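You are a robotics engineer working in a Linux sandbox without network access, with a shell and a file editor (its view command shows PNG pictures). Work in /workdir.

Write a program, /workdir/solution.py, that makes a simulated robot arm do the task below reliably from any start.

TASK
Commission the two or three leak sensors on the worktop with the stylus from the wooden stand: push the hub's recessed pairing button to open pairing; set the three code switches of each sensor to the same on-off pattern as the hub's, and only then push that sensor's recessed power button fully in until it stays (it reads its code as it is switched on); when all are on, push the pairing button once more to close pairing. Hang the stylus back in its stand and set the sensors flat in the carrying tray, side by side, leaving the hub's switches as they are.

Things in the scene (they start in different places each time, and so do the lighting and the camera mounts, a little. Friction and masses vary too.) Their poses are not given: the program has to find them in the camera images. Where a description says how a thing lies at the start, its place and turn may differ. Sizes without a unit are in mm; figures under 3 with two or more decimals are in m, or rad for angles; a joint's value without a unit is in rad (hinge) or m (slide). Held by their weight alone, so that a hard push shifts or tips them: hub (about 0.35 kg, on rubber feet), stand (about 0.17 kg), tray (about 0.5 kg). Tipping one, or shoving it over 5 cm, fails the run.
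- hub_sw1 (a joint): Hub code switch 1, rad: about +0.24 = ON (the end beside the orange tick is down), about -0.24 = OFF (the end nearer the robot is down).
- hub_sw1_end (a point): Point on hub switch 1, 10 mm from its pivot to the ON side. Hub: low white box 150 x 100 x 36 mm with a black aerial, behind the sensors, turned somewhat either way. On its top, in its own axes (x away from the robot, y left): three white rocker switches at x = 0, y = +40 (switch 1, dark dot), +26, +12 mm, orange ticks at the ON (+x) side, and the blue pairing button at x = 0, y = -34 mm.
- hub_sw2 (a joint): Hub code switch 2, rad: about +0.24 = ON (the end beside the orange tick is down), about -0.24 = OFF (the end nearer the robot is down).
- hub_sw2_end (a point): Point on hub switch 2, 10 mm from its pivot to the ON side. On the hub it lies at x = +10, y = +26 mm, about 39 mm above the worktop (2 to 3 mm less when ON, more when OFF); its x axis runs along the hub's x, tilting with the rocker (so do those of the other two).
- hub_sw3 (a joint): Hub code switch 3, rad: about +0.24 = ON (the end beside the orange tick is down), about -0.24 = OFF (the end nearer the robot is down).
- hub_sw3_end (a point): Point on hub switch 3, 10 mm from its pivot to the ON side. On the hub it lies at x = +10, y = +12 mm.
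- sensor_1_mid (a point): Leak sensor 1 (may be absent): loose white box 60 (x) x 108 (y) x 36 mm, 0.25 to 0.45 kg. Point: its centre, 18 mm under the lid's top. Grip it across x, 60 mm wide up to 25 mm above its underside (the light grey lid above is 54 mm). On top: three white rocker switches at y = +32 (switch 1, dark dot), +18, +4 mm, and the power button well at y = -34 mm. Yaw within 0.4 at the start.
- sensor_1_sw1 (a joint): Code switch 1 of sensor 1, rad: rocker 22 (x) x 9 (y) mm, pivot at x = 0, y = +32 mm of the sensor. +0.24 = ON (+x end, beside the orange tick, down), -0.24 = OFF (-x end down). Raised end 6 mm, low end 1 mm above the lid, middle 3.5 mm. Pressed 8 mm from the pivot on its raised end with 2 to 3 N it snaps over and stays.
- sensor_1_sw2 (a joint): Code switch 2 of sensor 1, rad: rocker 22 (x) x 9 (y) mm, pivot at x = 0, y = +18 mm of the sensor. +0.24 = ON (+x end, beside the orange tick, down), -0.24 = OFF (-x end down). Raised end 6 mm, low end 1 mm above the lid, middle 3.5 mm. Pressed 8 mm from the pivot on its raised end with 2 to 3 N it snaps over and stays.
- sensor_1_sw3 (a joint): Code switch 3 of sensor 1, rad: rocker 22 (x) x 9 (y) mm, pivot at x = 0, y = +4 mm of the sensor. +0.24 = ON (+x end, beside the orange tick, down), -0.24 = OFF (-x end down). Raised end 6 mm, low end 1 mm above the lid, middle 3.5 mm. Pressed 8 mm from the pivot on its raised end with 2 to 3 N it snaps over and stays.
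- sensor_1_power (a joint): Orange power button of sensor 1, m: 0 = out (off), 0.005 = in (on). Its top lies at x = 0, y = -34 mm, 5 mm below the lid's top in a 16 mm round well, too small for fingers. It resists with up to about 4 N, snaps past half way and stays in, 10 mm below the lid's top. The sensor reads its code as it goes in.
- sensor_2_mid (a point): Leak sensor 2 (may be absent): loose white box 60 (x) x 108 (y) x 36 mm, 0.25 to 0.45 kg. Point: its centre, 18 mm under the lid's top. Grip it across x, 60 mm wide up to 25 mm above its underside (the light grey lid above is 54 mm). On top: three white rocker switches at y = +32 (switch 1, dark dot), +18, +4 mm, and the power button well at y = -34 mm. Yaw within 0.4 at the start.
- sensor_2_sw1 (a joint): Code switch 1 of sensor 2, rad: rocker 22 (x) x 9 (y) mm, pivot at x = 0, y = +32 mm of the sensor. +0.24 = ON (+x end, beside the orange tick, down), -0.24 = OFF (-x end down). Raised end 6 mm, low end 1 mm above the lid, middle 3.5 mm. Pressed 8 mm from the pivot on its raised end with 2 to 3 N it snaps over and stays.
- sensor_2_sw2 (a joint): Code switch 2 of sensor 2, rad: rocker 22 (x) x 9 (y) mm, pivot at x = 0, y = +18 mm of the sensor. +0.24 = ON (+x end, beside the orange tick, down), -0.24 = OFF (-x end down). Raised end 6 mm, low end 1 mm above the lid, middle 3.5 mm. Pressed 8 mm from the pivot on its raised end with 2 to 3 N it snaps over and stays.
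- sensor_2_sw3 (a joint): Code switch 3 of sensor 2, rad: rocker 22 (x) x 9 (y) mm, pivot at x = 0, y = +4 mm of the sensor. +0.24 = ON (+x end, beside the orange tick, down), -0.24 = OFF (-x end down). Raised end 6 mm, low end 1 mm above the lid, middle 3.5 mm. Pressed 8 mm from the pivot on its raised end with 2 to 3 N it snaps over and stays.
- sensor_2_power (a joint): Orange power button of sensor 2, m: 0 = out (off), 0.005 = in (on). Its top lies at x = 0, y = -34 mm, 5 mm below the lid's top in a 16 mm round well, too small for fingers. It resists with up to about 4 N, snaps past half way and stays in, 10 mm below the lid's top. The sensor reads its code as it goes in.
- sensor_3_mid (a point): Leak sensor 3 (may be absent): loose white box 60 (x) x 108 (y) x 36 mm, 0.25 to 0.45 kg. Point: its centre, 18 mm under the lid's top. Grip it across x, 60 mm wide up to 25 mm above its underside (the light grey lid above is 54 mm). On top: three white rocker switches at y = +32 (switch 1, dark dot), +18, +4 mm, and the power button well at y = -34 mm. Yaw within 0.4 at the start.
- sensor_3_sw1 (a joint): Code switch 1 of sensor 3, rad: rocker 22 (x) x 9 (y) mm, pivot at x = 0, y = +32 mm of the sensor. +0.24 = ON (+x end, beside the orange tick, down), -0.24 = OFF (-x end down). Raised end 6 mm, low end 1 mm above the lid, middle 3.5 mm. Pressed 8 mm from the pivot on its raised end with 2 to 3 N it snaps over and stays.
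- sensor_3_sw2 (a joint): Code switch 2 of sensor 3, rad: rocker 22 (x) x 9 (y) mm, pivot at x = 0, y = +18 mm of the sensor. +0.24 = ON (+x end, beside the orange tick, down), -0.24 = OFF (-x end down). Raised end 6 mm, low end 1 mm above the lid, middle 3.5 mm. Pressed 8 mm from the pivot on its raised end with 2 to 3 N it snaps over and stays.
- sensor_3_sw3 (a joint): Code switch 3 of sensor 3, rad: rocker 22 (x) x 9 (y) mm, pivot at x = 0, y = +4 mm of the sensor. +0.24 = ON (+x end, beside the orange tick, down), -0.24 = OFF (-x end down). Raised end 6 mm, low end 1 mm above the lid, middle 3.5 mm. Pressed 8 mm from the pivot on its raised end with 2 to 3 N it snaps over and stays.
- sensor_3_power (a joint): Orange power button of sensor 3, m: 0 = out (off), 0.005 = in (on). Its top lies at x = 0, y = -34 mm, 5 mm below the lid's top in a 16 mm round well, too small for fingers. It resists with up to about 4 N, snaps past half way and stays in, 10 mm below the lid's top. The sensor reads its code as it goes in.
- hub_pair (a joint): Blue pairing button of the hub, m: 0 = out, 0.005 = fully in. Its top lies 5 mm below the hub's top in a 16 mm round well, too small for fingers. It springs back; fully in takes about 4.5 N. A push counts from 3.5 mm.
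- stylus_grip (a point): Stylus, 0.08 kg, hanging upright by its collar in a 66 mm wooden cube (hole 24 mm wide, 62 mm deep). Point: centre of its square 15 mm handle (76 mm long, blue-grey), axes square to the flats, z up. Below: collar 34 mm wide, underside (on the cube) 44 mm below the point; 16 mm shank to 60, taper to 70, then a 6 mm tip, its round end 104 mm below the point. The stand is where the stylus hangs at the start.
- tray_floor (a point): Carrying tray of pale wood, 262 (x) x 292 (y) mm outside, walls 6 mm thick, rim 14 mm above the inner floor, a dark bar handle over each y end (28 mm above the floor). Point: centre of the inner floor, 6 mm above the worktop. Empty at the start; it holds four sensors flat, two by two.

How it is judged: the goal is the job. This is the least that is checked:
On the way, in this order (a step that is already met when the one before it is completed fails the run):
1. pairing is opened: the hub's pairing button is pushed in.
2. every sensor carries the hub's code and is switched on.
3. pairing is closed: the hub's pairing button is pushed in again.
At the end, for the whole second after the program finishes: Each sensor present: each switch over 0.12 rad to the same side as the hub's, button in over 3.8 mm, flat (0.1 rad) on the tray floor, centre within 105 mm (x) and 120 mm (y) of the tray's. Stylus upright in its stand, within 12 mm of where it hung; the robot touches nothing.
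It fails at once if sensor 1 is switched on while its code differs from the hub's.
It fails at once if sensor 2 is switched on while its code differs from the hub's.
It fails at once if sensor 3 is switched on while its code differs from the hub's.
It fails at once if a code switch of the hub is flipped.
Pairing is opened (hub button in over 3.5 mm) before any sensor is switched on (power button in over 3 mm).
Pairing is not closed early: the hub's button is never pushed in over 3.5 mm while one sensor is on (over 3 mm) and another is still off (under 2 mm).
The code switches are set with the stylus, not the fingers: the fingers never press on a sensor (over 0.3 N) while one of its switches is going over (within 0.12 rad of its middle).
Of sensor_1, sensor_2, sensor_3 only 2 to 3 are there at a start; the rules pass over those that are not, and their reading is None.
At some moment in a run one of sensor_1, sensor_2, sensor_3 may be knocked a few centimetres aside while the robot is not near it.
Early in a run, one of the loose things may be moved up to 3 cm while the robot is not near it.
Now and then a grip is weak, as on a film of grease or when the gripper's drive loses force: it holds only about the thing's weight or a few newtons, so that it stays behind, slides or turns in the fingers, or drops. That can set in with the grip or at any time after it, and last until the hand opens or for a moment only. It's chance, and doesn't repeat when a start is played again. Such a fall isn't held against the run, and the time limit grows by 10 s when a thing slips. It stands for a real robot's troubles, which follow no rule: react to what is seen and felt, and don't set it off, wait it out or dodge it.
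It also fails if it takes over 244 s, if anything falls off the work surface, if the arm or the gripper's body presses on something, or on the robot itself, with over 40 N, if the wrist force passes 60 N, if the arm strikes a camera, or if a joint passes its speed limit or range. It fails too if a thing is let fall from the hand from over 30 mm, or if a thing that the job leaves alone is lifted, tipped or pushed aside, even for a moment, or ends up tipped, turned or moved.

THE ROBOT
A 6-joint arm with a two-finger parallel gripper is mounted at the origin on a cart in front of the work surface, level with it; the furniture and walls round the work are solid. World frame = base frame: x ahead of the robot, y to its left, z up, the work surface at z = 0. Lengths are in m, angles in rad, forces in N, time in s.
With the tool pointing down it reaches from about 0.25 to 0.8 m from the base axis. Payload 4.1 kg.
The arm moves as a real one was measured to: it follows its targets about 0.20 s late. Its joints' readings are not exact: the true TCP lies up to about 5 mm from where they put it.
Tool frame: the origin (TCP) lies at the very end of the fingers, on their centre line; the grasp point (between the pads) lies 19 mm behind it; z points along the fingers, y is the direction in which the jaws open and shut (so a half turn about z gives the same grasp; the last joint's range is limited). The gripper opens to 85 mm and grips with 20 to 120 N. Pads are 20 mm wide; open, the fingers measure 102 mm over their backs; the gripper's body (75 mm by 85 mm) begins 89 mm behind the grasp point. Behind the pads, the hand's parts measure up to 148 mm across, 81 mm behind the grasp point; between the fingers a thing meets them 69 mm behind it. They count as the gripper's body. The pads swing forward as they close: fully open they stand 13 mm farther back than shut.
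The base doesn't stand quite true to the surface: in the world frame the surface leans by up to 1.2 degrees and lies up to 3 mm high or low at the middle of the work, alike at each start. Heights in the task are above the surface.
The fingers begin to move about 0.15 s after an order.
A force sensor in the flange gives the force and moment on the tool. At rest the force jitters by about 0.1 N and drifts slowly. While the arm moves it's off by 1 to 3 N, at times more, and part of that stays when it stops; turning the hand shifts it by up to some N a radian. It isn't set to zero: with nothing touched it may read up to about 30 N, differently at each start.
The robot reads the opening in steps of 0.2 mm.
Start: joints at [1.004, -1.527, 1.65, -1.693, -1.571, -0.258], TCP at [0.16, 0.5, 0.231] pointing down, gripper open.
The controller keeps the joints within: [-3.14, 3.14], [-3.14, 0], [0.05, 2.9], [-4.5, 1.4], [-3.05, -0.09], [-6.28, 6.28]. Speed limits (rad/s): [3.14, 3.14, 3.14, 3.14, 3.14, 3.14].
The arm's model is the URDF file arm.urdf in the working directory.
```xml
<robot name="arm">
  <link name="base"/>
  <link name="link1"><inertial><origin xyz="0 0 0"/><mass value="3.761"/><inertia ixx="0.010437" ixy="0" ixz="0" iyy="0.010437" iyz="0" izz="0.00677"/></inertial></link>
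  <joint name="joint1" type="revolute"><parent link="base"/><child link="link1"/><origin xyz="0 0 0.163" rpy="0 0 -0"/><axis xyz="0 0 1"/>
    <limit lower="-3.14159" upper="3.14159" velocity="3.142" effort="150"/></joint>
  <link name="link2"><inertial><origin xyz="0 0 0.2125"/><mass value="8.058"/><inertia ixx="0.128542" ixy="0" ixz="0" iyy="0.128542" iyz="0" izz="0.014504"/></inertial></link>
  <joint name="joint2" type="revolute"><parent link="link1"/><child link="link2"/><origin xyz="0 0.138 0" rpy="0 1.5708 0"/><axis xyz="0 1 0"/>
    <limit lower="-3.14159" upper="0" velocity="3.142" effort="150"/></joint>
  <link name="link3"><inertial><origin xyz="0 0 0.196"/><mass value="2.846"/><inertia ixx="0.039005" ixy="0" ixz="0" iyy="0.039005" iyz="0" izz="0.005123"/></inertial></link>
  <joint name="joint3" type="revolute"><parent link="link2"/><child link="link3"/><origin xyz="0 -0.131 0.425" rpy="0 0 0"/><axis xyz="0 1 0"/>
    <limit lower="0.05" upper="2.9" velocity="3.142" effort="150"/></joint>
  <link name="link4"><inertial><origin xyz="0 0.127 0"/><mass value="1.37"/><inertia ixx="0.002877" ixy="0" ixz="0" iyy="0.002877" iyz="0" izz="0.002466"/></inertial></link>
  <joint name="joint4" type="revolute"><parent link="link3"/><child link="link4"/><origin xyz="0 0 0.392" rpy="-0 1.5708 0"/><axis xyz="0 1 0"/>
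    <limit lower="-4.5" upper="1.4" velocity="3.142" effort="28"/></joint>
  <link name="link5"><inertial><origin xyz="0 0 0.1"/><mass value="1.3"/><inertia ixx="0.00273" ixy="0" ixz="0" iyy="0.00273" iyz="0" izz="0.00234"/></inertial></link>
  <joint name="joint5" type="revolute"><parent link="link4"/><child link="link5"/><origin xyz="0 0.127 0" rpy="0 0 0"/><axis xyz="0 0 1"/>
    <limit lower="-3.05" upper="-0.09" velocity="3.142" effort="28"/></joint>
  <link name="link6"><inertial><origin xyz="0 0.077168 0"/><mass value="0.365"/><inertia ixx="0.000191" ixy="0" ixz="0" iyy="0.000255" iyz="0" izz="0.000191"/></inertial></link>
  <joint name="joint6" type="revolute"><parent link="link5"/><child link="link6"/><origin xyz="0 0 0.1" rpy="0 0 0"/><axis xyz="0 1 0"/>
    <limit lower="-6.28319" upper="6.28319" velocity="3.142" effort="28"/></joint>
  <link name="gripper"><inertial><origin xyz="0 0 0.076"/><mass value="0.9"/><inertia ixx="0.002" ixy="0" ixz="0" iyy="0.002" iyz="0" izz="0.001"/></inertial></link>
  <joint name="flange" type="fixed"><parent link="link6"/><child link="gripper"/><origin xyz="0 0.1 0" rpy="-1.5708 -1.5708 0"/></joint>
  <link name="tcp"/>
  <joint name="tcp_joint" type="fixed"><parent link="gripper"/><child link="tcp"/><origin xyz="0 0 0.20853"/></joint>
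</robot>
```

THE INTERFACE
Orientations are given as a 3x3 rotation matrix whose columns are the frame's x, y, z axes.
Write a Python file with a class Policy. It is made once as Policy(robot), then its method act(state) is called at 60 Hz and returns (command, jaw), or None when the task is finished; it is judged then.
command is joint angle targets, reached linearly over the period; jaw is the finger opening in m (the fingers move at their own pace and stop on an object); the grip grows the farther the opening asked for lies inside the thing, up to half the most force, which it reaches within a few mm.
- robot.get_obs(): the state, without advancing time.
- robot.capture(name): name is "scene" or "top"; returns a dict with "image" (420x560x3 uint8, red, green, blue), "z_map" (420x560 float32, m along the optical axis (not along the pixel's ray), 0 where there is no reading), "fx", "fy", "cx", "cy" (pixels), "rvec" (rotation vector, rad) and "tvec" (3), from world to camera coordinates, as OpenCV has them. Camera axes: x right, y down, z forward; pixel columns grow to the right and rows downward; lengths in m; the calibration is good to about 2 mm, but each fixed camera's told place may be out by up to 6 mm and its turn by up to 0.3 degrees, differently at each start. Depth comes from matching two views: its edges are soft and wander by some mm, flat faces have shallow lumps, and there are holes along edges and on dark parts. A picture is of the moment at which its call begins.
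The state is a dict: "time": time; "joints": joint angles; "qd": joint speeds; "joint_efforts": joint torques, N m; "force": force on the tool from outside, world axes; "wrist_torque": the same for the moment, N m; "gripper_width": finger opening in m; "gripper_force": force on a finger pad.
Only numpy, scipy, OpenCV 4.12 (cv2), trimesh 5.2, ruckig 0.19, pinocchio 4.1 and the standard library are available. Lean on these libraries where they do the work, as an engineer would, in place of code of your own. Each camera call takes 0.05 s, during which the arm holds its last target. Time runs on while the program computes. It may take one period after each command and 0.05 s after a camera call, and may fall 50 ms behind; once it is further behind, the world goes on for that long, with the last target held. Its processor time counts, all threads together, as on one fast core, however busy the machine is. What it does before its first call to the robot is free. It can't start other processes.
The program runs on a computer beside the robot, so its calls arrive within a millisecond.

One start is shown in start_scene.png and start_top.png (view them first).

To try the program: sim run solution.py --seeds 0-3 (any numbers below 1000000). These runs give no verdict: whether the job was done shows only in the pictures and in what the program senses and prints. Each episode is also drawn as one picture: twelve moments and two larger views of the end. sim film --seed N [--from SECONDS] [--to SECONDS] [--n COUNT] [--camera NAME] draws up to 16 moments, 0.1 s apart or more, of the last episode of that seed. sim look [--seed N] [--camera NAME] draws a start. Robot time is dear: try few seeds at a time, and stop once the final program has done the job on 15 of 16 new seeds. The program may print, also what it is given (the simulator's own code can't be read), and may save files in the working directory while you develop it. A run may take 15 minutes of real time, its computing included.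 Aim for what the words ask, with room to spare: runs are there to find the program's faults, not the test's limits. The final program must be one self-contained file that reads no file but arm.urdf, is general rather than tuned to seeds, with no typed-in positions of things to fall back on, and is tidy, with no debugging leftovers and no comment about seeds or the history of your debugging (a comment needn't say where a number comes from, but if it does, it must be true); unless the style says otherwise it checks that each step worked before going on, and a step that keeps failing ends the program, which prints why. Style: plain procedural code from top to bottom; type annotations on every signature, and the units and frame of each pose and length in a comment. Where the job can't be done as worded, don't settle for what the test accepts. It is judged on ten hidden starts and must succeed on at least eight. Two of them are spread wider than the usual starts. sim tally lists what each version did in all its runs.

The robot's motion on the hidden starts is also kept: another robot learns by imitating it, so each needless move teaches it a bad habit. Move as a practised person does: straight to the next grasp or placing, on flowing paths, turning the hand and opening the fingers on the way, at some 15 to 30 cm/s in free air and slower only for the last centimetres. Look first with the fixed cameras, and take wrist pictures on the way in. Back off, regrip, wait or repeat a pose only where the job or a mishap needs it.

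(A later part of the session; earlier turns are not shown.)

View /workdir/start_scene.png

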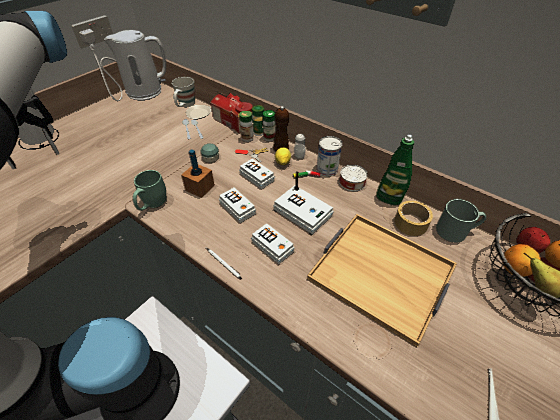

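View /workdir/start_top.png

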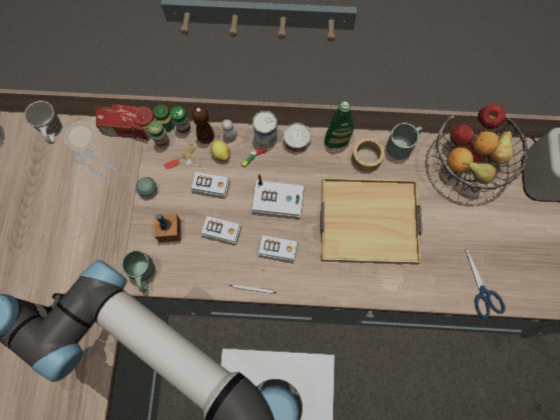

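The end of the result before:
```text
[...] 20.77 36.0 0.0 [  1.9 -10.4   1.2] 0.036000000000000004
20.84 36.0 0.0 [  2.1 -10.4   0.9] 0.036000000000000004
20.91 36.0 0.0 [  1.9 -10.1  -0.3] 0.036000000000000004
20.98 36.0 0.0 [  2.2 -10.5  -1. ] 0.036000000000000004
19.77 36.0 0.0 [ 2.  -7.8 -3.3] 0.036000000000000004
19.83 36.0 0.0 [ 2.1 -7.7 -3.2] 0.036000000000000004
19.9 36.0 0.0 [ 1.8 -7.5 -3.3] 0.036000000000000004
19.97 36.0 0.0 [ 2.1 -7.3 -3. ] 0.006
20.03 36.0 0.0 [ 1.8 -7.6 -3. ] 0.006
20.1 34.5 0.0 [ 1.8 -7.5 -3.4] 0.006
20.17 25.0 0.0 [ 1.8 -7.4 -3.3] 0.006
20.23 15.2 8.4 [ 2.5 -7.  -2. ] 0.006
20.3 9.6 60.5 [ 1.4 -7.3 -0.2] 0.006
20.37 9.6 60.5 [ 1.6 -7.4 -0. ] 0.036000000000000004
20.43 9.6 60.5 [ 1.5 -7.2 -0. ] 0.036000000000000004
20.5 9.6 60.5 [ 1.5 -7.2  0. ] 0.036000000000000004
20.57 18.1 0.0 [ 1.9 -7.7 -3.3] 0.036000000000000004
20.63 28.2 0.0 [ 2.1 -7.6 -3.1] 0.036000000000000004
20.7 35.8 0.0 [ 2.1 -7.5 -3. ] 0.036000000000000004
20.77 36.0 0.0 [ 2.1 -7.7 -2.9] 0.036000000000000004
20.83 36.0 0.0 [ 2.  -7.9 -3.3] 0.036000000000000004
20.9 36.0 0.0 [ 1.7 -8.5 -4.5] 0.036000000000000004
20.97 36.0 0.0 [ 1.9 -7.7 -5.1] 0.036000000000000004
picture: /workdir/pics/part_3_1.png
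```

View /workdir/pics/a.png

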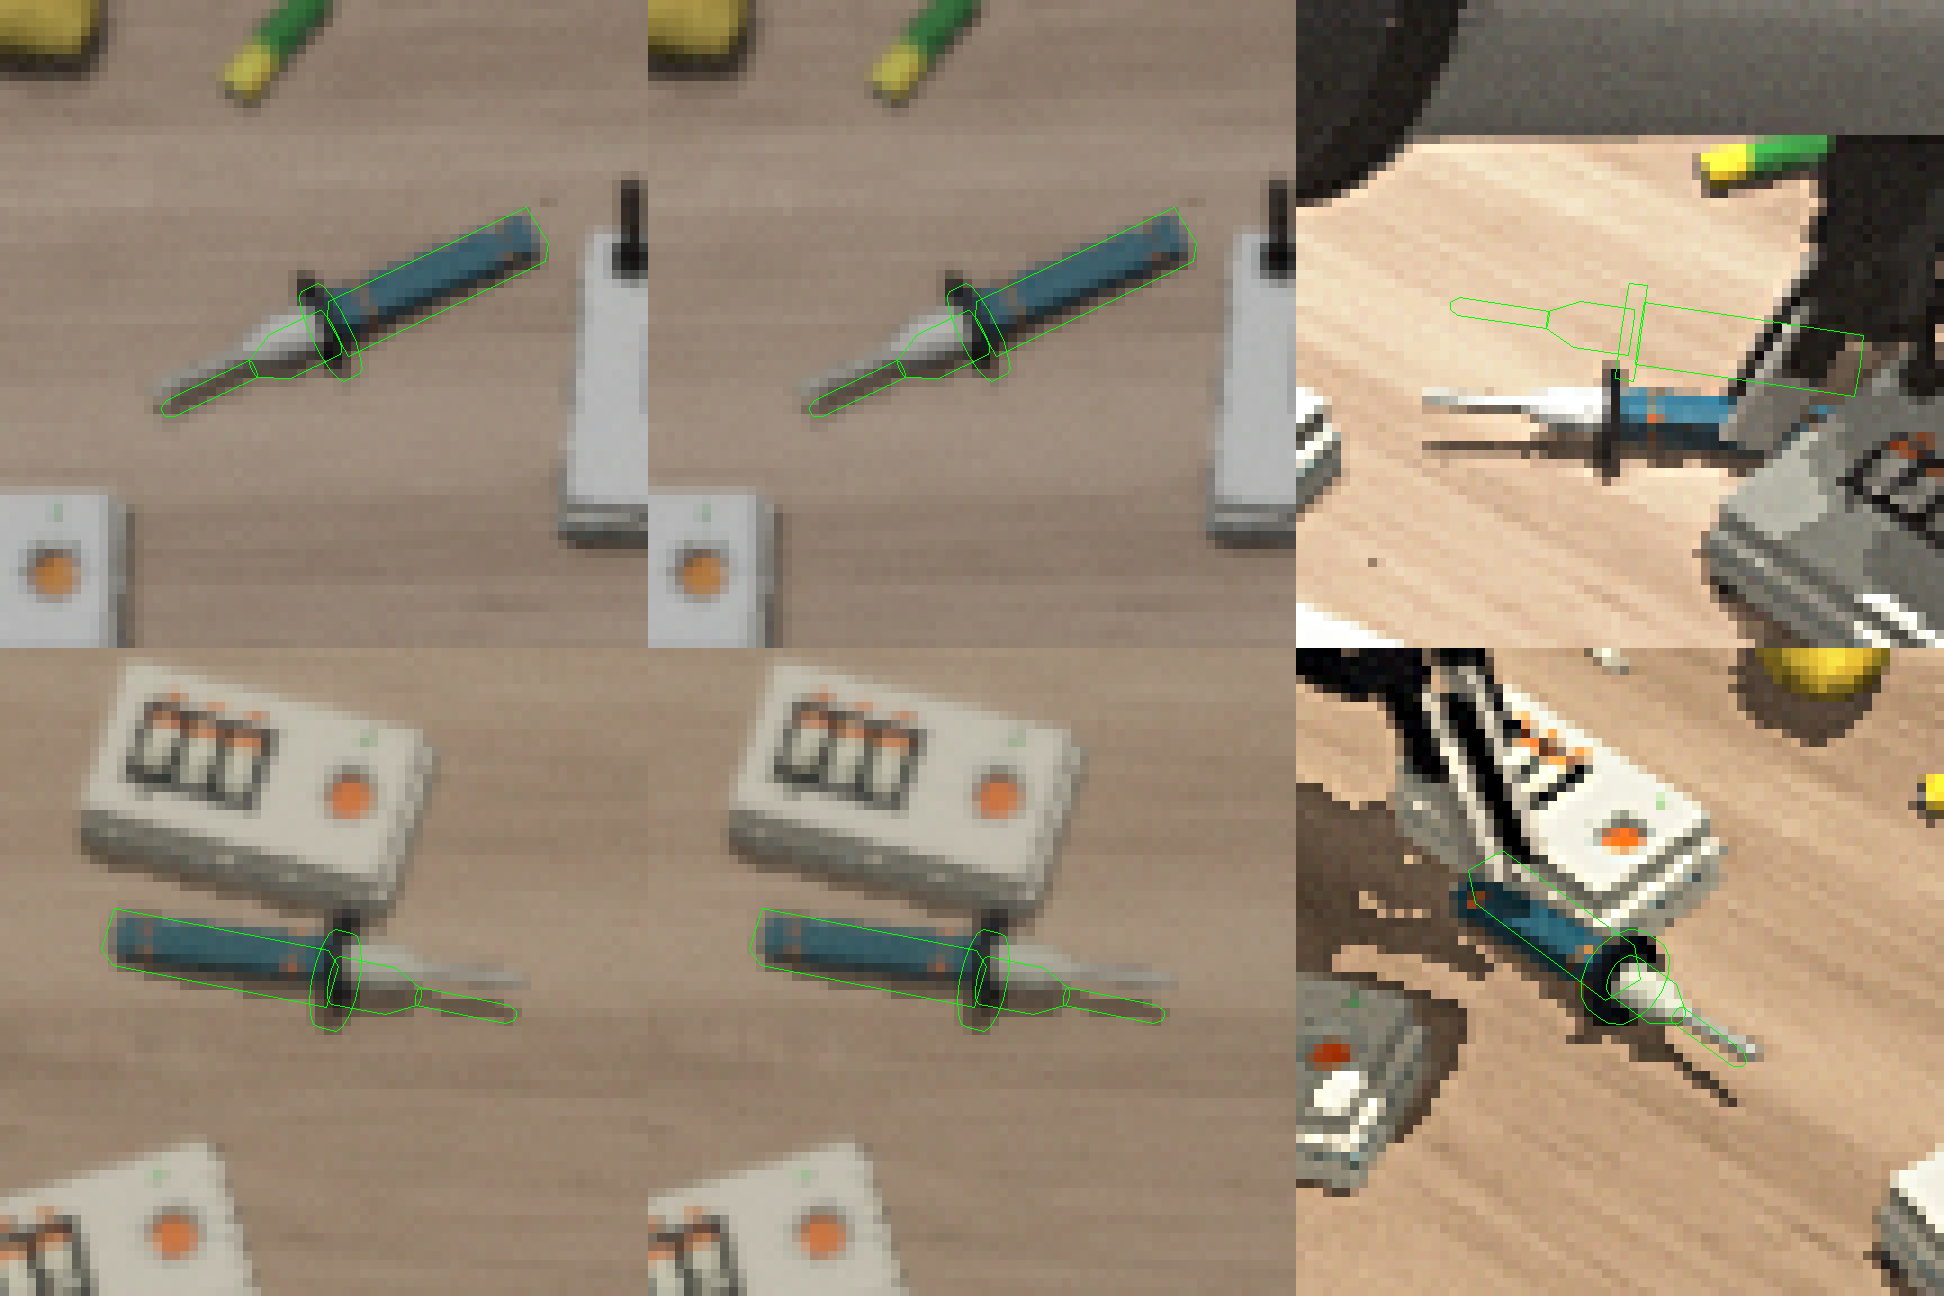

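```bash
cd /workdir && wc -l solution.py && sed -n 1,520p solution.py
```

```bash
cd /workdir && cat dev/hooks.py dev/x_drop.py dev/mk.py dev/t14.py; sim tally
```

```text
1256 solution.py
"""Commission the leak sensors with the stylus, hang it back, and set the sensors in the tray.

Units: m, rad, s and N. A name or comment that says mm is the exception; MM converts it.
Frames:
  world  the robot's base, in which the cameras and the force are reported.
  bench  world, tilted and raised so that z = 0 is the worktop. The default for all poses.
  hand   at the TCP, y along the jaws' travel, z back towards the wrist (up when it points down).
  tool   what the arm steers: the hand, or the tip of the stylus while that is held.
A pose is (x, y, z in m, yaw, pitch, roll in rad), the turns being about z, then y, then x.
"""
from __future__ import annotations

import itertools
from contextlib import suppress
from dataclasses import dataclass, field, replace
from typing import Any, Generator, Sequence

import cv2
import numpy as np
import pinocchio as pin

Array = np.ndarray
Command = tuple[Array, float]           # joint targets in rad, jaw opening in m
Steps = Generator[Command, None, Any]   # a piece of the job: yields one command per period
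Leg = tuple[Array, float]               # tool pose to go to (bench), speed in m/s

MM = 1e-3
PERIOD = 1 / 60                         # s
X, Y, Z, YAW, PITCH, ROLL = np.eye(6)   # unit changes of a pose

LID_HEIGHT = 36 * MM                    # top of the hub and of a sensor above the worktop
STAND_HEIGHT = 66 * MM                  # top of the stand above the worktop
TRAY_HEIGHT = 6 * MM                    # floor of the tray above the worktop
WORK_MIDDLE = 0.55 * X                  # centre of the area searched (bench)
WORK_REACH = 0.5                        # m to each side of it


class Failure(Exception):
    """A step of the job that keeps failing; the text says why."""


class Slip(Exception):
    """The thing in the hand has slid, turned or gone."""


# ---------------------------------------------------------------- geometry

def to_matrix(pose: Array) -> Array:
    """4x4 transform of a pose, in the pose's own frame."""
    return pin.SE3(pin.rpy.rpyToMatrix(pose[5], pose[4], pose[3]), np.array(pose[:3])).homogeneous


def to_pose(matrix: Array) -> Array:
    """Pose of a 4x4 transform, in the transform's own frame."""
    return np.r_[matrix[:3, 3], pin.rpy.matrixToRpy(matrix[:3, :3])[::-1]]


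def place(pose: Array, points: Array) -> Array:
    """Points (m, in the frame of a thing) in the frame in which the thing has this pose."""
    matrix = to_matrix(pose)
    return points @ matrix[:3, :3].T + matrix[:3, 3]


def in_frame(pose: Array, points: Array) -> Array:
    """Points (m, bench) in the frame of a thing at a pose (bench)."""
    return (points - pose[:3]) @ to_matrix(pose)[:3, :3]


def upright(position: Array, yaw: float) -> Array:
    """Level pose at a position (m, bench) with a yaw (rad)."""
    return np.r_[position[:3], yaw, 0.0, 0.0]


def gap(a: Array, b: Array) -> float:
    """Distance in m between two poses or points (bench), seen from above."""
    return float(np.linalg.norm(a[:2] - b[:2]))


def box(x: float, y: float, half_x: float, half_y: float, *heights: float) -> Array:
    """Corners (m) of a rectangle at each of the heights; arguments in mm, in a thing's frame."""
    return MM * np.array([(x + i * half_x, y + j * half_y, z)
                          for z in heights for i, j in ((-1, -1), (-1, 1), (1, 1), (1, -1))])


def ring(x: float, y: float, radius: float, *heights: float) -> Array:
    """Points (m) on a circle at each of the heights; arguments in mm, in a thing's frame."""
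    angles = np.linspace(0, 2 * np.pi, 16, endpoint=False)
    circle = np.c_[x + radius * np.cos(angles), y + radius * np.sin(angles)]
    return MM * np.vstack([np.c_[circle, np.full(len(circle), z)] for z in heights])


# ---------------------------------------------------------------- what the things look like

@dataclass
class Model:
    """A drawing of a thing as convex parts, later parts covering earlier ones."""
    parts: list[tuple[str, Array]]      # name of a colour, corners (m, the thing's frame)
    focus: Array                        # corners (m, same frame) of what is compared with pictures
    shaded: bool = True                 # whether shadows fall across it


COLOURS = {                             # typical red, green, blue; refitted in every picture
    "worktop": (185, 155, 130), "wall": (120, 120, 110), "ledge": (190, 190, 182),
    "lid": (232, 232, 225), "well": (110, 110, 100), "power": (240, 120, 40),
    "pairing": (60, 120, 185), "black": (25, 25, 28), "lamp": (130, 205, 135),
    "tick": (215, 85, 20), "flank": (105, 105, 98), "butt": (155, 155, 145),
    "rocker off": (250, 250, 243), "rocker on": (240, 240, 233), "rocker end": (250, 165, 85),
    "cube side": (85, 52, 32), "cube top": (205, 120, 60), "hole": (75, 45, 28),
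    "collar": (35, 42, 52), "handle": (25, 50, 65), "cap": (55, 115, 145), "steel": (95, 95, 90),
    "fingers": (60, 60, 62), "tray side": (115, 85, 50), "tray top": (235, 190, 115), "bar": (60, 60, 62),
}
WELL_Y = -34                            # mm, the button's well in the frame of hub or sensor
AERIAL = (38, 57, 68)                   # mm, top of the aerial in the hub's frame


def switch_y(is_hub: bool, index: int) -> float:
    """Pivot of switch 0, 1 or 2, in mm along y in the frame of the hub or a sensor."""
    return (40 if is_hub else 32) - 14 * index


def device_model(is_hub: bool, code: Sequence[bool], button_depth: float, sight: Array) -> Model:
    """Hub or sensor; its frame lies at the centre of its lid's top.

    button_depth: m under the lid. sight: direction to the camera, in the device's frame.
    """
    half_x, half_y = (47.4, 72.5) if is_hub else (27.4, 51.5)       # mm, of the lid
    well = ring(0, WELL_Y, 8.9, 0)
    button = ring(0, WELL_Y, 6.5, 0) + button_depth * sight / sight[2]
    in_sight = cv2.intersectConvexConvex(np.float32(well[:, :2] / MM),
                                         np.float32(button[:, :2] / MM))[1]
    parts = [("wall", box(0, 0, half_x + 3, half_y + 3, -36, -11)),
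             ("ledge", box(0, 0, half_x + 3, half_y + 3, -11)),
             ("wall", box(0, 0, half_x, half_y, -11, 0)),
             ("lid", box(0, 0, half_x, half_y, 0)), ("well", well),
             ("black", box(0, switch_y(is_hub, 1), 14.6, 22.5, 0.7)),
             ("black", ring(-18.3, switch_y(is_hub, 0), 1.5, 0))]
    if in_sight is not None:
        parts.append(("pairing" if is_hub else "power", MM * np.insert(in_sight[:, 0], 2, 0, 1)))
    if is_hub:
        parts += [("black", box(0, -60, 15, 4.5, 0)), ("black", ring(*AERIAL[:2], 6.5, 0, 8)),
                  ("black", ring(*AERIAL[:2], 3.5, 0, AERIAL[2]))]
    else:
        parts.append(("lamp", ring(20, WELL_Y, 1.8, 0.5)))
    for index, on in enumerate(code):
        y = switch_y(is_hub, index)
        parts.append(("tick", box(18.6, y, 1.5, 2.6, 0)))
        tilt = 1.2 * MM * Z + (0.24 if on else -0.24) * PITCH
        for name, corners in (("flank", box(0, y, 10.2, 4.4, -1.4, 2.2)),
                              ("butt", box(-10.2, y, 0, 4.4, -1.4, 2.2)),
                              ("rocker on" if on else "rocker off", box(0, y, 10.2, 4.4, 2.2)),
                              ("rocker end", box(8.4, y, 1.9, 4.5, 2.3))):
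            parts.append((name, np.maximum(place(tilt, corners), [-1, -1, 0])))
    return Model(parts, box(0, 0, half_x, half_y, 0))


def stand_model(loaded: bool) -> Model:
    """The stand, with or without the stylus; its frame lies at the centre of its top."""
    parts = [("cube side", box(0, 0, 33, 33, -66, 0)), ("cube top", box(0, 0, 33, 33, 0))]
    if loaded:
        parts += [("collar", ring(0, 0, 17, 0, 6)), ("handle", box(0, 0, 7.5, 7.5, 6, 82)),
                  ("cap", ring(0, 0, 7.5, 82))]
    else:
        parts.append(("hole", ring(0, 0, 12, 0)))
    return Model(parts, box(0, 0, 33, 33, -30, 0))


def stylus_parts() -> list[tuple[str, Array]]:
    """Tip, shank and collar; the stylus's frame lies at the collar's centre, z along the handle."""
    return [("steel", np.vstack([ring(0, 0, 1.5, -62.6), ring(0, 0, 3, -60, -29)])),
            ("steel", np.vstack([ring(0, 0, 3, -29), ring(0, 0, 8, -19, 0)])),
            ("collar", ring(0, 0, 16.6, -3, 3))]


def held_model() -> Model:
    """The stylus with the fingers around its handle, in the stylus's frame."""
    return Model(stylus_parts() + [("fingers", box(0, 0, 10, 14, 11, 79))],
                 np.vstack([ring(0, 0, 3, -63), ring(0, 0, 17, -3)]), shaded=False)


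def lying_model() -> Model:
    """The fallen stylus; its frame lies at the collar's centre, x along the handle."""
    parts = [(name, place(np.pi / 2 * PITCH, corners))
             for name, corners in stylus_parts() + [("cap", box(0, 0, 7.5, 7.5, 3, 79))]]
    return Model(parts, np.vstack([corners for _, corners in parts]), shaded=False)


def tray_model() -> Model:
    """The tray; its frame lies at the centre of its inner floor."""
    outside = box(0, 0, 131, 146, -6, 14)
    rims = [box(x, 0, 3, 146, 14) for x in (-128, 128)] + [box(0, y, 131, 3, 14) for y in (-143, 143)]
    return Model([("tray side", outside), ("tray top", box(0, 0, 125, 140, 0))]
                 + [("tray top", rim) for rim in rims]
                 + [("bar", box(0, y, 45, 4, 20, 28)) for y in (-146, 146)], outside)


# ---------------------------------------------------------------- matching drawings to pictures

@dataclass
class View:
    """One picture with its camera."""
    image: Array                        # red, green, blue as floats
    depth: Array                        # m along the optical axis, 0 where unknown
    matrix: Array                       # 3x4, from bench (m) to pixels
    eye: Array                          # the camera's place (m, bench)
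    blur: float                         # pixels
    sharpen: float                      # strength of the camera's unsharp mask
    blind: list[Array] = field(default_factory=list)    # corners (m, bench) of parts in the way


def make_view(name: str, shot: dict, bench: Array) -> View:
    """View of a capture; bench is the 4x4 transform from bench to world."""
    lens = np.array([[shot["fx"], 0, shot["cx"]], [0, shot["fy"], shot["cy"]], [0, 0, 1]])
    rotation = cv2.Rodrigues(np.asarray(shot["rvec"], float))[0]
    matrix = lens @ np.c_[rotation, shot["tvec"]] @ bench
    eye = -np.linalg.solve(matrix[:, :3], matrix[:, 3])
    blur, sharpen = (0.62, 0.0) if name == "top" else (0.4, 0.3)
    return View(np.float32(shot["image"]), shot["z_map"], matrix, eye, blur, sharpen)


def project(view: View, points: Array) -> Array:
    """Pixels (column, row) of points (m, bench)."""
    rays = points @ view.matrix[:, :3].T + view.matrix[:, 3]
    return rays[..., :2] / rays[..., 2:]


def point_cloud(view: View) -> Array:
    """The points (m, bench) of a view's depth map."""
    rows, columns = np.nonzero(view.depth)
    rays = np.c_[columns, rows, np.ones(len(rows))] @ np.linalg.inv(view.matrix[:, :3]).T
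    return view.eye + rays * view.depth[rows, columns, None]


def draw(view: View, model: Model, pose: Array, corner: Array, size: Array, fine: int) -> Array:
    """Share of each colour in each pixel of a window, the background first; pose in bench."""
    names = colour_names(model)
    pixels = project(view, place(pose, np.vstack([corners for _, corners in model.parts])))
    pixels = np.int32(np.round(16 * ((pixels - corner + 0.5) * fine - 0.5)))
    labels = np.zeros((size[1] * fine, size[0] * fine), np.uint8)
    start = 0
    for name, corners in model.parts:
        hull = cv2.convexHull(pixels[start:start + len(corners)])
        cv2.fillConvexPoly(labels, hull, names.index(name), shift=4)
        start += len(corners)
    cells = np.arange(labels.shape[0])[:, None] // fine * size[0] + np.arange(labels.shape[1]) // fine
    counts = np.bincount((cells * len(names) + labels).ravel(), minlength=size[0] * size[1] * len(names))
    share = cv2.GaussianBlur(np.float32(counts.reshape(size[1], size[0], -1)) / fine ** 2, (5, 5), view.blur)
    return share + view.sharpen * (share - cv2.GaussianBlur(share, (5, 5), 1.0)) if view.sharpen else share


def colour_names(model: Model) -> list[str]:
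    """The colours of a model's drawing, the background first."""
    return list(dict.fromkeys(["worktop"] + [name for name, _ in model.parts]))


def palette(model: Model) -> Array:
    """Red, green and blue of each of colour_names."""
    return np.float32([COLOURS[name] for name in colour_names(model)])


def from_above(view: View, pose: Array, half: Array, cell: float) -> View:
    """The view warped onto the level plane through a pose (bench), along the pose's yaw.

    half: m to each side in x and y. cell: m per pixel.
    """
    size = 2 * np.int32(np.round(half / cell)) + 1
    axes = to_matrix(pose[3] * YAW)[:3, :2] * cell
    warp = view.matrix @ np.r_[np.c_[axes, pose[:3] - axes @ (size // 2)], [[0, 0, 1]]]
    image = cv2.warpPerspective(view.image, warp, tuple(size), borderMode=cv2.BORDER_REPLICATE,
                                flags=cv2.INTER_LINEAR | cv2.WARP_INVERSE_MAP)
    return View(image, view.depth, np.linalg.solve(warp, view.matrix), view.eye, 0.7, 0.0)


def features(image: Array, shaded: bool) -> Array:
    """Warmth and brightness of an image; if shaded, brightness keeps only small dark marks."""
    red, green, blue = cv2.split(cv2.log(np.maximum(image, 0) + 15))
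    warmth = red + green - 2 * blue
    if shaded:
        return cv2.merge([warmth, -cv2.morphologyEx(green, cv2.MORPH_BLACKHAT, np.ones((7, 7)))])
    return cv2.merge([0.4 * warmth, red])


def search(view: View, model: Model, guesses: Sequence[Array], reach: float, cell: float = 3 * MM,
           avoid: Sequence[Array] = (), count: int = 1) -> list[tuple[float, Array]]:
    """The best matches (correlation, pose in bench) when each guess is slid level by up to reach m.

    Matches keep their distance from each other and from the poses in avoid (bench).
    """
    found = []
    for guess in guesses:
        focus = place(guess, model.focus)
        on_plane = focus + (view.eye - focus) * (guess[2] - focus[:, 2:]) / (view.eye[2] - focus[:, 2:])
        axes = to_matrix(guess[3] * YAW)[:3, :2]
        outline = (on_plane - guess[:3]) @ axes
        centre = upright(guess[:3] + axes @ (outline.max(0) + outline.min(0)) / 2, guess[3])
        half = np.ptp(outline, axis=0) / 2 + 3 * cell
        small = from_above(view, centre, half, cell)
        template = draw(small, model, guess, np.zeros(2), small.image.shape[1::-1], 3) @ palette(model)
        scores = cv2.matchTemplate(features(from_above(view, centre, half + reach, cell).image, model.shaded),
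                                   features(template, model.shaded), cv2.TM_CCOEFF_NORMED)
        for _ in range(count + len(avoid)):
            _, score, _, peak = cv2.minMaxLoc(scores)
            shift = axes @ (np.array(peak) - np.array(scores.shape[::-1]) // 2) * cell
            found.append((score, guess + np.r_[shift, 0, 0, 0]))
            cv2.circle(scores, peak, round(30 * MM / cell), -1, cv2.FILLED)
    best = []
    for score, pose in sorted(found, key=lambda match: -match[0]):
        if all(gap(pose, other) > 50 * MM for other in [*avoid, *(taken for _, taken in best)]):
            best.append((score, pose))
    return (best + [(0.0, guesses[0])] * count)[:count]


def spread(values: Array, weights: Array) -> Array:
    """Weighted local mean of an image, which carries values into the pixels of no weight."""
    return cv2.GaussianBlur(values * weights, (0, 0), 1.3) / (cv2.GaussianBlur(weights, (0, 0), 1.3) + 1e-9)


def cut_out(view: View, model: Model, pose: Array) -> tuple[Array, Array, Array]:
    """The window around a model at a pose (bench): its corner pixel, its image, and 1 where it counts."""
    outline = project(view, place(pose, model.focus))
    corner = np.int32(outline.min(0)) - 5
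    size = np.int32(outline.max(0)) + 7 - corner
    rows, columns = np.ix_(*(np.clip(corner[axis] + np.arange(size[axis]), 0, view.depth.shape[1 - axis] - 1)
                             for axis in (1, 0)))
    mask = np.zeros(size[::-1], np.uint8)
    cv2.fillConvexPoly(mask, cv2.convexHull(np.int32(16 * (outline - corner))), 1, shift=4)
    mask = cv2.dilate(mask, np.ones((3, 3)))
    for corners in view.blind:
        cv2.fillConvexPoly(mask, cv2.convexHull(np.int32(project(view, corners) - corner + 0.5)), 0)
    hidden = cv2.dilate(np.uint8(behind_arm(view, view.depth[rows, columns], pose)), np.ones((5, 5)))
    return corner, view.image[rows, columns], np.float32(mask * (1 - hidden)) + 1e-6


def behind_arm(view: View, depths: Array, pose: Array) -> Array:
    """Which depths (m) lie so far in front of a pose (bench) that they must be the arm's."""
    return (depths > 0) & (depths < view.matrix[2] @ np.r_[pose[:3], 1] - 0.15)


def shadow(seen: Array, drawn: Array, solid: Array) -> Array:
    """Light on each pixel relative to a drawing, judged by the bright ones among the solid pixels."""
    ratio = (seen.sum(2) + 30) / (drawn.sum(2) + 30)
    trust = solid * (drawn.sum(2) / drawn.sum(2).max()) ** 4
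    return cv2.medianBlur(np.where(trust > 0.25, ratio, spread(ratio, trust)), 5)


def fit(view: View, model: Model, pose: Array, steps: Sequence[Array], rounds: int) -> tuple[Array, float]:
    """Refine a pose (bench) by Gauss-Newton on the picture; returns it and the misfit that is left.

    steps are the small pose changes (m, rad) that may be combined. Colours, shadows and the
    background are estimated along the way, and pixels that stay unexplained count for little.
    """
    corner, patch, mask = cut_out(view, model, pose)
    size = mask.shape[::-1]
    typical = colours = palette(model)[1:]
    scale = 0.3 * float(np.percentile(patch, 70)) + 1
    weight, moved = mask, np.zeros(len(steps))
    for left in range(rounds, -1, -1):
        share = draw(view, model, pose, corner, size, 6)
        ground = spread(patch, cv2.merge([np.float32(share[..., 0] > 0.95)] * 3))
        own = patch - share[..., :1] * ground
        shade = shadow(own, share[..., 1:] @ colours, share[..., 0] < 0.3) if model.shaded else np.ones_like(mask)
        terms, seen = (share[..., 1:] * shade[..., None]).reshape(-1, len(typical)), own.reshape(-1, 3)
        weighted, expected = terms.T * weight.ravel(), terms @ typical
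        prior = typical * (weight.ravel() @ (seen * expected)) / (weight.ravel() @ expected ** 2 + 1e-6)
        colours = np.float32(prior + np.linalg.solve(weighted @ terms + 1.5 * np.eye(len(typical)),
                                                     weighted @ (seen - terms @ prior)))
        error = (seen - terms @ colours).reshape(own.shape) / scale
        misfit = (error ** 2).mean(2)
        weight = mask / (1 + misfit)
        if left:
            root = np.sqrt(weight)[..., None]
            changes = [draw(view, model, pose + step, corner, size, 6) - draw(view, model, pose - step, corner, size, 6)
                       for step in steps]
            slopes = np.array([(root * (shade[..., None] * (change[..., 1:] @ colours) + change[..., :1] * ground)).ravel()
                               for change in changes]) / (2 * scale)
            amounts = np.linalg.solve(slopes @ slopes.T + 0.3 * np.eye(len(steps)),
                                      slopes @ (root * error).ravel() - 0.3 * moved)
            moved, pose = moved + amounts, pose + amounts @ np.array(steps)
    return pose, float((mask * np.log1p(misfit)).sum())


# ---------------------------------------------------------------- finding the things

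LEVEL_STEPS = (0.6 * MM * X, 0.6 * MM * Y, 0.015 * YAW)
MATCH = 0.55                            # least correlation at which a thing counts as seen
SURE = 4.0                              # least evidence at which a switch counts as read


@dataclass(eq=False)
class Device:
    """The hub or a sensor."""
    name: str
    is_hub: bool
    pose: Array                         # centre of the lid's top (bench)
    code: Array                         # evidence for each switch: above 0 for ON, below for OFF
    button_depth: float = 5 * MM        # m under the lid
    hover: float = 25 * MM              # m over the lid, where the stylus is sighted
    lead: Array = field(default_factory=lambda: np.zeros(6))    # m (bench): seen less told place of the hand here


@dataclass
class Scene:
    """All that is known of the worktop."""
    benches: dict[str, Array]           # for each camera, the 4x4 from bench to its idea of world
    hub: Device
    sensors: list[Device]
    stand: Array                        # pose of the centre of its top (bench)
    home: Array                         # the same, as it was when the stylus was first taken
    stand_lead: Array                   # m (bench): seen less told place of the hand at the stand
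    tray: Array                         # pose of the centre of its floor (bench)
    clutter: Array                      # points (m, bench) on everything else that stands up


def find_bench(views: Sequence[View]) -> Array:
    """The 4x4 from bench to world, from the worktop's plane in views that are in world."""
    planes = []
    for view in views:
        points = point_cloud(view) - WORK_MIDDLE[:3]
        points = points[(np.abs(points) < [0.2, WORK_REACH, 0.025]).all(1)]
        terms = np.c_[points[:, :2], np.ones(len(points))]
        flat = np.ones(len(points), bool)
        for band in (8 * MM, 5 * MM, 4 * MM, 4 * MM):
            plane = np.linalg.lstsq(terms[flat], points[flat, 2], rcond=None)[0]
            flat = np.abs(terms @ plane - points[:, 2]) < band
        planes.append(plane)
    slope_x, slope_y, height = np.mean(planes, axis=0)
    middle = WORK_MIDDLE + np.clip(height, -3 * MM, 3 * MM) * Z - slope_x * PITCH + slope_y * ROLL
    return to_matrix(middle) @ to_matrix(-WORK_MIDDLE)


def model_of(device: Device, view: View, code: Sequence[bool] | None = None) -> Model:
    """The drawing of a device for a view, with its believed code unless another is given."""
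    sight = to_matrix(device.pose)[:3, :3].T @ (view.eye - device.pose[:3])
    return device_model(device.is_hub, device.code > 0 if code is None else code, device.button_depth, sight)


def turned(pose: Array, span: float, step: float) -> list[Array]:
    """Copies of a pose (bench) with its yaw changed in steps up to span either way (rad)."""
    return [pose + yaw * YAW for yaw in np.arange(-span, span + step / 2, step)]


def read_switches(view: View, device: Device, pose: Array) -> Array:
    """Evidence for each switch of a device at a pose (bench): misfit as OFF less misfit as ON."""
    panel = box(2, switch_y(device.is_hub, 1), 19, 25, 0)
    misfits = np.zeros((2, 2, 2))
    for code in itertools.product((0, 1), repeat=3):
        misfits[code] = fit(view, replace(model_of(device, view, code), focus=panel), pose, (), 0)[1]
    return np.array([misfits.take(0, index).min() - misfits.take(1, index).min() for index in range(3)])


def first_sight(views: dict[str, View], device: Device) -> Array:
    """Fit a roughly found device in both views and read its code; returns scene less top pose."""
    poses = {}
    for name, view in views.items():
        model = model_of(device, view)
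        poses[name] = fit(view, model, search(view, model, turned(device.pose, 0.1, 0.05), 20 * MM)[0][1], LEVEL_STEPS, 3)[0]
    for _ in range(2):
        device.code = sum(weight * read_switches(views[name], device, poses[name])
                          for name, weight in (("scene", 1), ("top", 2)))   # blur makes top's misfits small
        poses = {name: fit(view, model_of(device, view), poses[name], LEVEL_STEPS, 1)[0] for name, view in views.items()}
    device.pose = (poses["scene"] + poses["top"]) / 2
    return poses["scene"] - poses["top"]


def find_anywhere(view: View, model: Model, height: float, span: float, what: str) -> Array:
    """Pose (bench) of a large thing whose frame lies at a height (m), with a yaw within span (rad)."""
    model = replace(model, shaded=False)
    rough = search(view, model, turned(WORK_MIDDLE + height * Z, span, span / 3), WORK_REACH, 6 * MM, count=4)
    score, pose = max((search(view, model, turned(pose, span, span / 8), 30 * MM, 4 * MM)[0] for _, pose in rough),
                      key=lambda match: match[0])
    if score < MATCH:
        raise Failure(f"the {what} is not to be seen")
    return pose


def survey(shots: dict[str, dict], bench: Array) -> Scene:
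    """Find everything in one capture of each camera; bench is the 4x4 from bench to world."""
    views = {name: make_view(name, shot, bench) for name, shot in shots.items()}
    middle = WORK_MIDDLE + LID_HEIGHT * Z
    devices: list[Device] = []
    for is_hub, count in ((True, 1), (False, 3)):
        model = model_of(Device("", is_hub, middle, np.ones(3)), views["top"])
        for score, pose in search(views["top"], model, turned(middle, 0.75, 0.15), 0.4,
                                  avoid=[device.pose for device in devices], count=count):
            if score > MATCH:
                devices.append(Device("the hub" if is_hub else f"sensor {len(devices)}", is_hub, pose, np.ones(3)))
    if len(devices) < 3 or not devices[0].is_hub:
        raise Failure("the hub and at least two sensors are not to be seen")
    # The cameras disagree by some mm; each is moved half way towards the other.
    half = np.mean([first_sight(views, device) for device in devices], axis=0) * (X + Y) / 2
    benches = {"scene": bench @ to_matrix(half), "top": bench @ to_matrix(-half)}
    side, top = (make_view(name, shots[name], benches[name]) for name in ("scene", "top"))
    model = stand_model(True)
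    from_top = fit(top, model, find_anywhere(top, model, STAND_HEIGHT, np.pi / 4, "stand"), LEVEL_STEPS, 4)[0]
    stand = fit(side, model, search(side, model, [from_top], 20 * MM)[0][1], LEVEL_STEPS, 4)[0]
    tray = find_anywhere(top, tray_model(), TRAY_HEIGHT, 0.4, "tray")
    points = point_cloud(top)
    standing = (points[:, 0] > 0.25) & (points[:, 2] > 55 * MM) & (points[:, 2] < 0.25)
    standing &= np.linalg.norm(points[:, :2] - stand[:2], axis=1) > 55 * MM
    return Scene(benches, devices[0], devices[1:], stand, stand, (stand - from_top) * (X + Y) / 2, tray, points[standing])


def in_sight(view: View, pose: Array, length: float = 0.0) -> bool:
    """Whether the arm hides nothing within length m along y of a pose (bench), going by depth."""
    for point in place(pose, np.outer([-length, 0, length], Y[:3])):
        column, row = np.int32(project(view, point))
        depths = view.depth[max(row - 4, 0):row + 5, max(column - 4, 0):column + 5]
        if depths.size == 0 or behind_arm(view, depths, point).mean() > 0.2:
            return False
    return True


def others(scene: Scene, device: Device) -> list[Device]:
    """The hub and the sensors, but for one."""
    return [other for other in [scene.hub, *scene.sensors] if other is not device]


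def follow(view: View, scene: Scene, device: Device, reach: float = 80 * MM, span: float = 0.6) -> bool:
    """Update a device's pose from a view; returns whether it was seen.

    If it is not where it was, it is sought within reach m and span rad.
```

```text
import pickle as _pk, traceback as _tb, time as _tm
np.set_printoptions(precision=1,suppress=True,linewidth=200)
LOG=dict(states=[],looks=[],traces=[]); _P=Policy; _A=[None]
def _t(): return f"{_A[0].state['time']:.1f}"
def _pm(p): return np.r_[p[:3]*1e3,np.degrees(p[3:])]
_last={}
_search=search
def search(*a,**k):
    r=_search(*a,**k); _last['score']=round(r[0][0],2); _last.setdefault('all',[]).append(_last['score']); return r
_fit=fit
def fit(*a,**k):
    r=_fit(*a,**k); _last['fit']=r[0]; return r
_survey=survey
def survey(shots,bench):
    LOG['shots']=shots; LOG['bench']=bench; s=_survey(shots,bench); LOG['benches']=s.benches
    print('cam half diff',(s.benches['scene']-bench)[:2,3]*1e3,'stand',_pm(s.stand)[:4],s.stand_lead[:2]*1e3,'tray',_pm(s.tray)[:4])
    for d in [s.hub,*s.sensors]: print(d.name,_pm(d.pose)[:4],d.code)
    return s
_look=look
def look(arm,scene,camera='scene'):
    v=_look(arm,scene,camera); _last['all']=[]
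    LOG['looks'].append(dict(t=arm.state['time'],cam=camera,image=np.uint8(v.image),depth=v.depth,matrix=v.matrix,eye=v.eye,blur=v.blur,hand=hand_matrix(arm,arm.state['joints']),tool=arm.tool.copy(),devs=[(d.name,d.is_hub,d.pose.copy(),d.code.copy(),d.button_depth) for d in [scene.hub,*scene.sensors]],stand=scene.stand.copy(),calls=[])); return v
_ss=sight_stylus
def sight_stylus(arm,view,*a):
    t0=arm.tool.copy(); _last['all']=[]; r=_ss(arm,view,*a); LOG['looks'][-1]['calls'].append(('stylus',_last['fit'],r))
    print(_t(),'stylus',r,_last['all'],'tool',arm.tool[:3,3]*1e3,'d',(arm.tool-t0)[:3,3]*1e3,'pitch %.1f'%np.degrees(_last['fit'][4])); return r
_fo=follow
def follow(view,scene,d,*a):
    p=d.pose.copy(); _last['all']=[]; r=_fo(view,scene,d,*a); LOG['looks'][-1]['calls'].append(('dev',d.name,d.pose.copy(),r))
    if not r or gap(p,d.pose)>.003 or min(_last['all'])<.62: print(_t(),'follow',d.name,r,_last['all'],_pm(d.pose-p)[[0,1,3]])
    return r
_fs=follow_stand
def follow_stand(view,scene):
    p=scene.stand.copy(); _last['all']=[]; l=r=_fs(view,scene); LOG['looks'][-1]['calls'].append(('stand',l,scene.stand.copy(),r)); print(_t(),'stand',r,_last['all'],_pm(scene.stand-p)[[0,1,3]]); return r
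_rs=read_switches
def read_switches(view,d,*a):
    r=_rs(view,d,*a)
    if LOG['looks']: LOG['looks'][-1]['calls'].append(('read',d.name,r)); print(_t(),'read',d.name,r)
    return r
_lo=lower
def lower(arm,legs,*a,**k):
    r=yield from _lo(arm,legs,*a,**k); LOG['traces'].append((arm.state['time'],r[1]))
    if not _last.get('push'): print(_t(),'lower',r[0],'z %.1f F %.1f w %.1f'%(r[1][-1,0]*1e3,r[1][-1,1],arm.state['gripper_width']*1e3))
    return r
_pu=push
def push(arm,d,point,*a,**k):
    _last['push']=1
    try: r=yield from _pu(arm,d,point,*a,**k)
    finally: _last['push']=0
    print(_t(),'push',d.name,point*1e3,'excess %.1f drop %.1f'%(r[0]*1e3,r[1])); return r
class Policy(_P):
    def act(self,state):
        _A[0]=self.arm
        try: o=super().act(state)
        except Exception: print(_tb.format_exc()); o=None
        LOG['states'].append((state,self.arm.joints,self.arm.jaw))
        if o is None:
            w=np.array([(s['time'],s['gripper_force'],s['gripper_width'],j) for s,_,j in LOG['states']]); held=(w[:,2]>w[:,3]+.004)&(np.roll(w[:,3],30)==w[:,3])&(abs(np.roll(w[:,2],8)-w[:,2])<.002)&(w[:,1]<40)
            if held.any(): print('WEAK FORCE',w[held][[0,-1],0],w[held,1].min())
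            LOG['end']={n:self.arm.robot.capture(n) for n in('scene','top')}
            k='%05d'%int(abs(LOG['shots']['top']['rvec'][0])*1e6%1e5); _pk.dump(LOG,open(f'/workdir/data/r{k}.pkl','wb')); print('log',k)
        return o
# dev test: lay the stylus down on the worktop (or let it slide and swing) and recover
_sc=settle_code; _n=[0]
def settle_code(arm,scene):
    yield from _sc(arm,scene); _n[0]+=1
    c=[np.array([x,y,0.]) for x in np.arange(.5,.6,.02) for y in np.arange(0,.3,.02)]
    p=max(c,key=lambda p:min(gap(p,d.pose)-.04*d.is_hub for d in [scene.hub,*scene.sensors]+[Device('',0,scene.stand,0)]))
    rng=np.random.default_rng(int(scene.stand[0]*1e5))
    if _n[0]==1:
        yield from carry_stylus(arm,scene,p+[0,0,.06]); y=commanded(arm)[3]
        yield from move(arm,[(upright(p+[0,0,.02],y),.1)]); yield from settle(arm,.002)
        yield from work_jaws(arm,.0175)
        for _ in range(25): yield from tick(arm)
        yield from move(arm,[(upright(p+to_matrix(y*YAW)[:3,0]*.006+[0,0,.02],y),.1)])
        yield from work_jaws(arm,.006); arm.least_width=.01; print(_t(),'slid')
    if _n[0]==3:
        yield from carry_stylus(arm,scene,p+[0,0,.06]); a=rng.uniform(-.3,.3,2)
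        yield from move(arm,[(np.r_[p[:2],.006,commanded(arm)[3],a[0]+np.sign(a[0])*.2,a[1]],.1)]); yield from settle(arm,.002)
        yield from work_jaws(arm,.085); yield from move(arm,[(commanded(arm)+.07*Z,.2)]); print(_t(),'dropped'); raise Slip
_ff=find_fallen_stylus
def find_fallen_stylus(*a):
    r=_ff(*a); print(_t(),'fallen',_pm(r),_last['all']); return r
# builds dev/run.py = solution.py + logging hooks
import sys
extra=open(sys.argv[1]).read() if len(sys.argv)>1 else ''
open('/workdir/dev/run.py','w').write(open('/workdir/solution.py').read()+'\n'+open('/workdir/dev/hooks.py').read()+'\n'+extra)
import sys,pickle; sys.path.insert(0,'.')
from solution import *
from show import V,outline
np.set_printoptions(precision=1,suppress=True,linewidth=250)
L=[]
for k,p,t0,t1 in (('35953',[.6179,.113,.017,np.radians(-61.7),.12,0],19.8,21),('91243',[.5679,.1721,.017,np.radians(77.8),.12,0],19.7,21)):
    G=pickle.load(open(f'data/r{k}.pkl','rb')); p=np.array(p)
    for s,_,j in G['states'][::4]:
        if t0<s['time']<t1: print(round(s['time'],2),round(s['gripper_width']*1e3,1),round(s['gripper_force'],1),s['force'],j)
    row=[]
    for l in [l for l in G['looks'] if 15<l['t']<16][:2]+[dict(G['looks'][-1],image=G['end']['scene']['image'])]:
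        v=V(l); S=9; c=np.int32(project(v,p[:3]))-36; im=cv2.resize(cv2.getRectSubPix(l['image'],(72,72),tuple(c+35.5))[...,::-1],None,fx=S,fy=S,interpolation=0)
        outline(im,v,lying_model().parts,p,c,S,(0,255,0)); row.append(im)
    L.append(np.hstack(row))
cv2.imwrite('pics/a.png',np.vstack(L))
version 1, dev/grab.py: 12 runs, on seeds 0-11; peak wrist force 0 N, highest fall 0 mm, largest shift of a thing to be left alone 0 mm
version 2, dev/e1.py: 2 runs, on seeds 0-1; peak wrist force 9 N, highest fall 0 mm, largest shift of a thing to be left alone 553 mm
version 3, dev/run.py: 2 runs, on seeds 0-1; peak wrist force 22 N, highest fall 0 mm, largest shift of a thing to be left alone 583 mm
version 4, dev/run.py: 4 runs, on seeds 0,2-3,5; peak wrist force 31 N, highest fall 0 mm, largest shift of a thing to be left alone 7 mm
version 5, dev/run.py: 4 runs, on seeds 4-7; peak wrist force 27 N, highest fall 0 mm, largest shift of a thing to be left alone 2 mm
version 6, dev/run.py: 2 runs, on seeds 7,9; peak wrist force 34 N, highest fall 25 mm, largest shift of a thing to be left alone 418 mm
version 7, dev/run.py: 2 runs, on seeds 1,7; peak wrist force 50 N, highest fall 11 mm, largest shift of a thing to be left alone 403 mm
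The program as it stands hasn't run.
```

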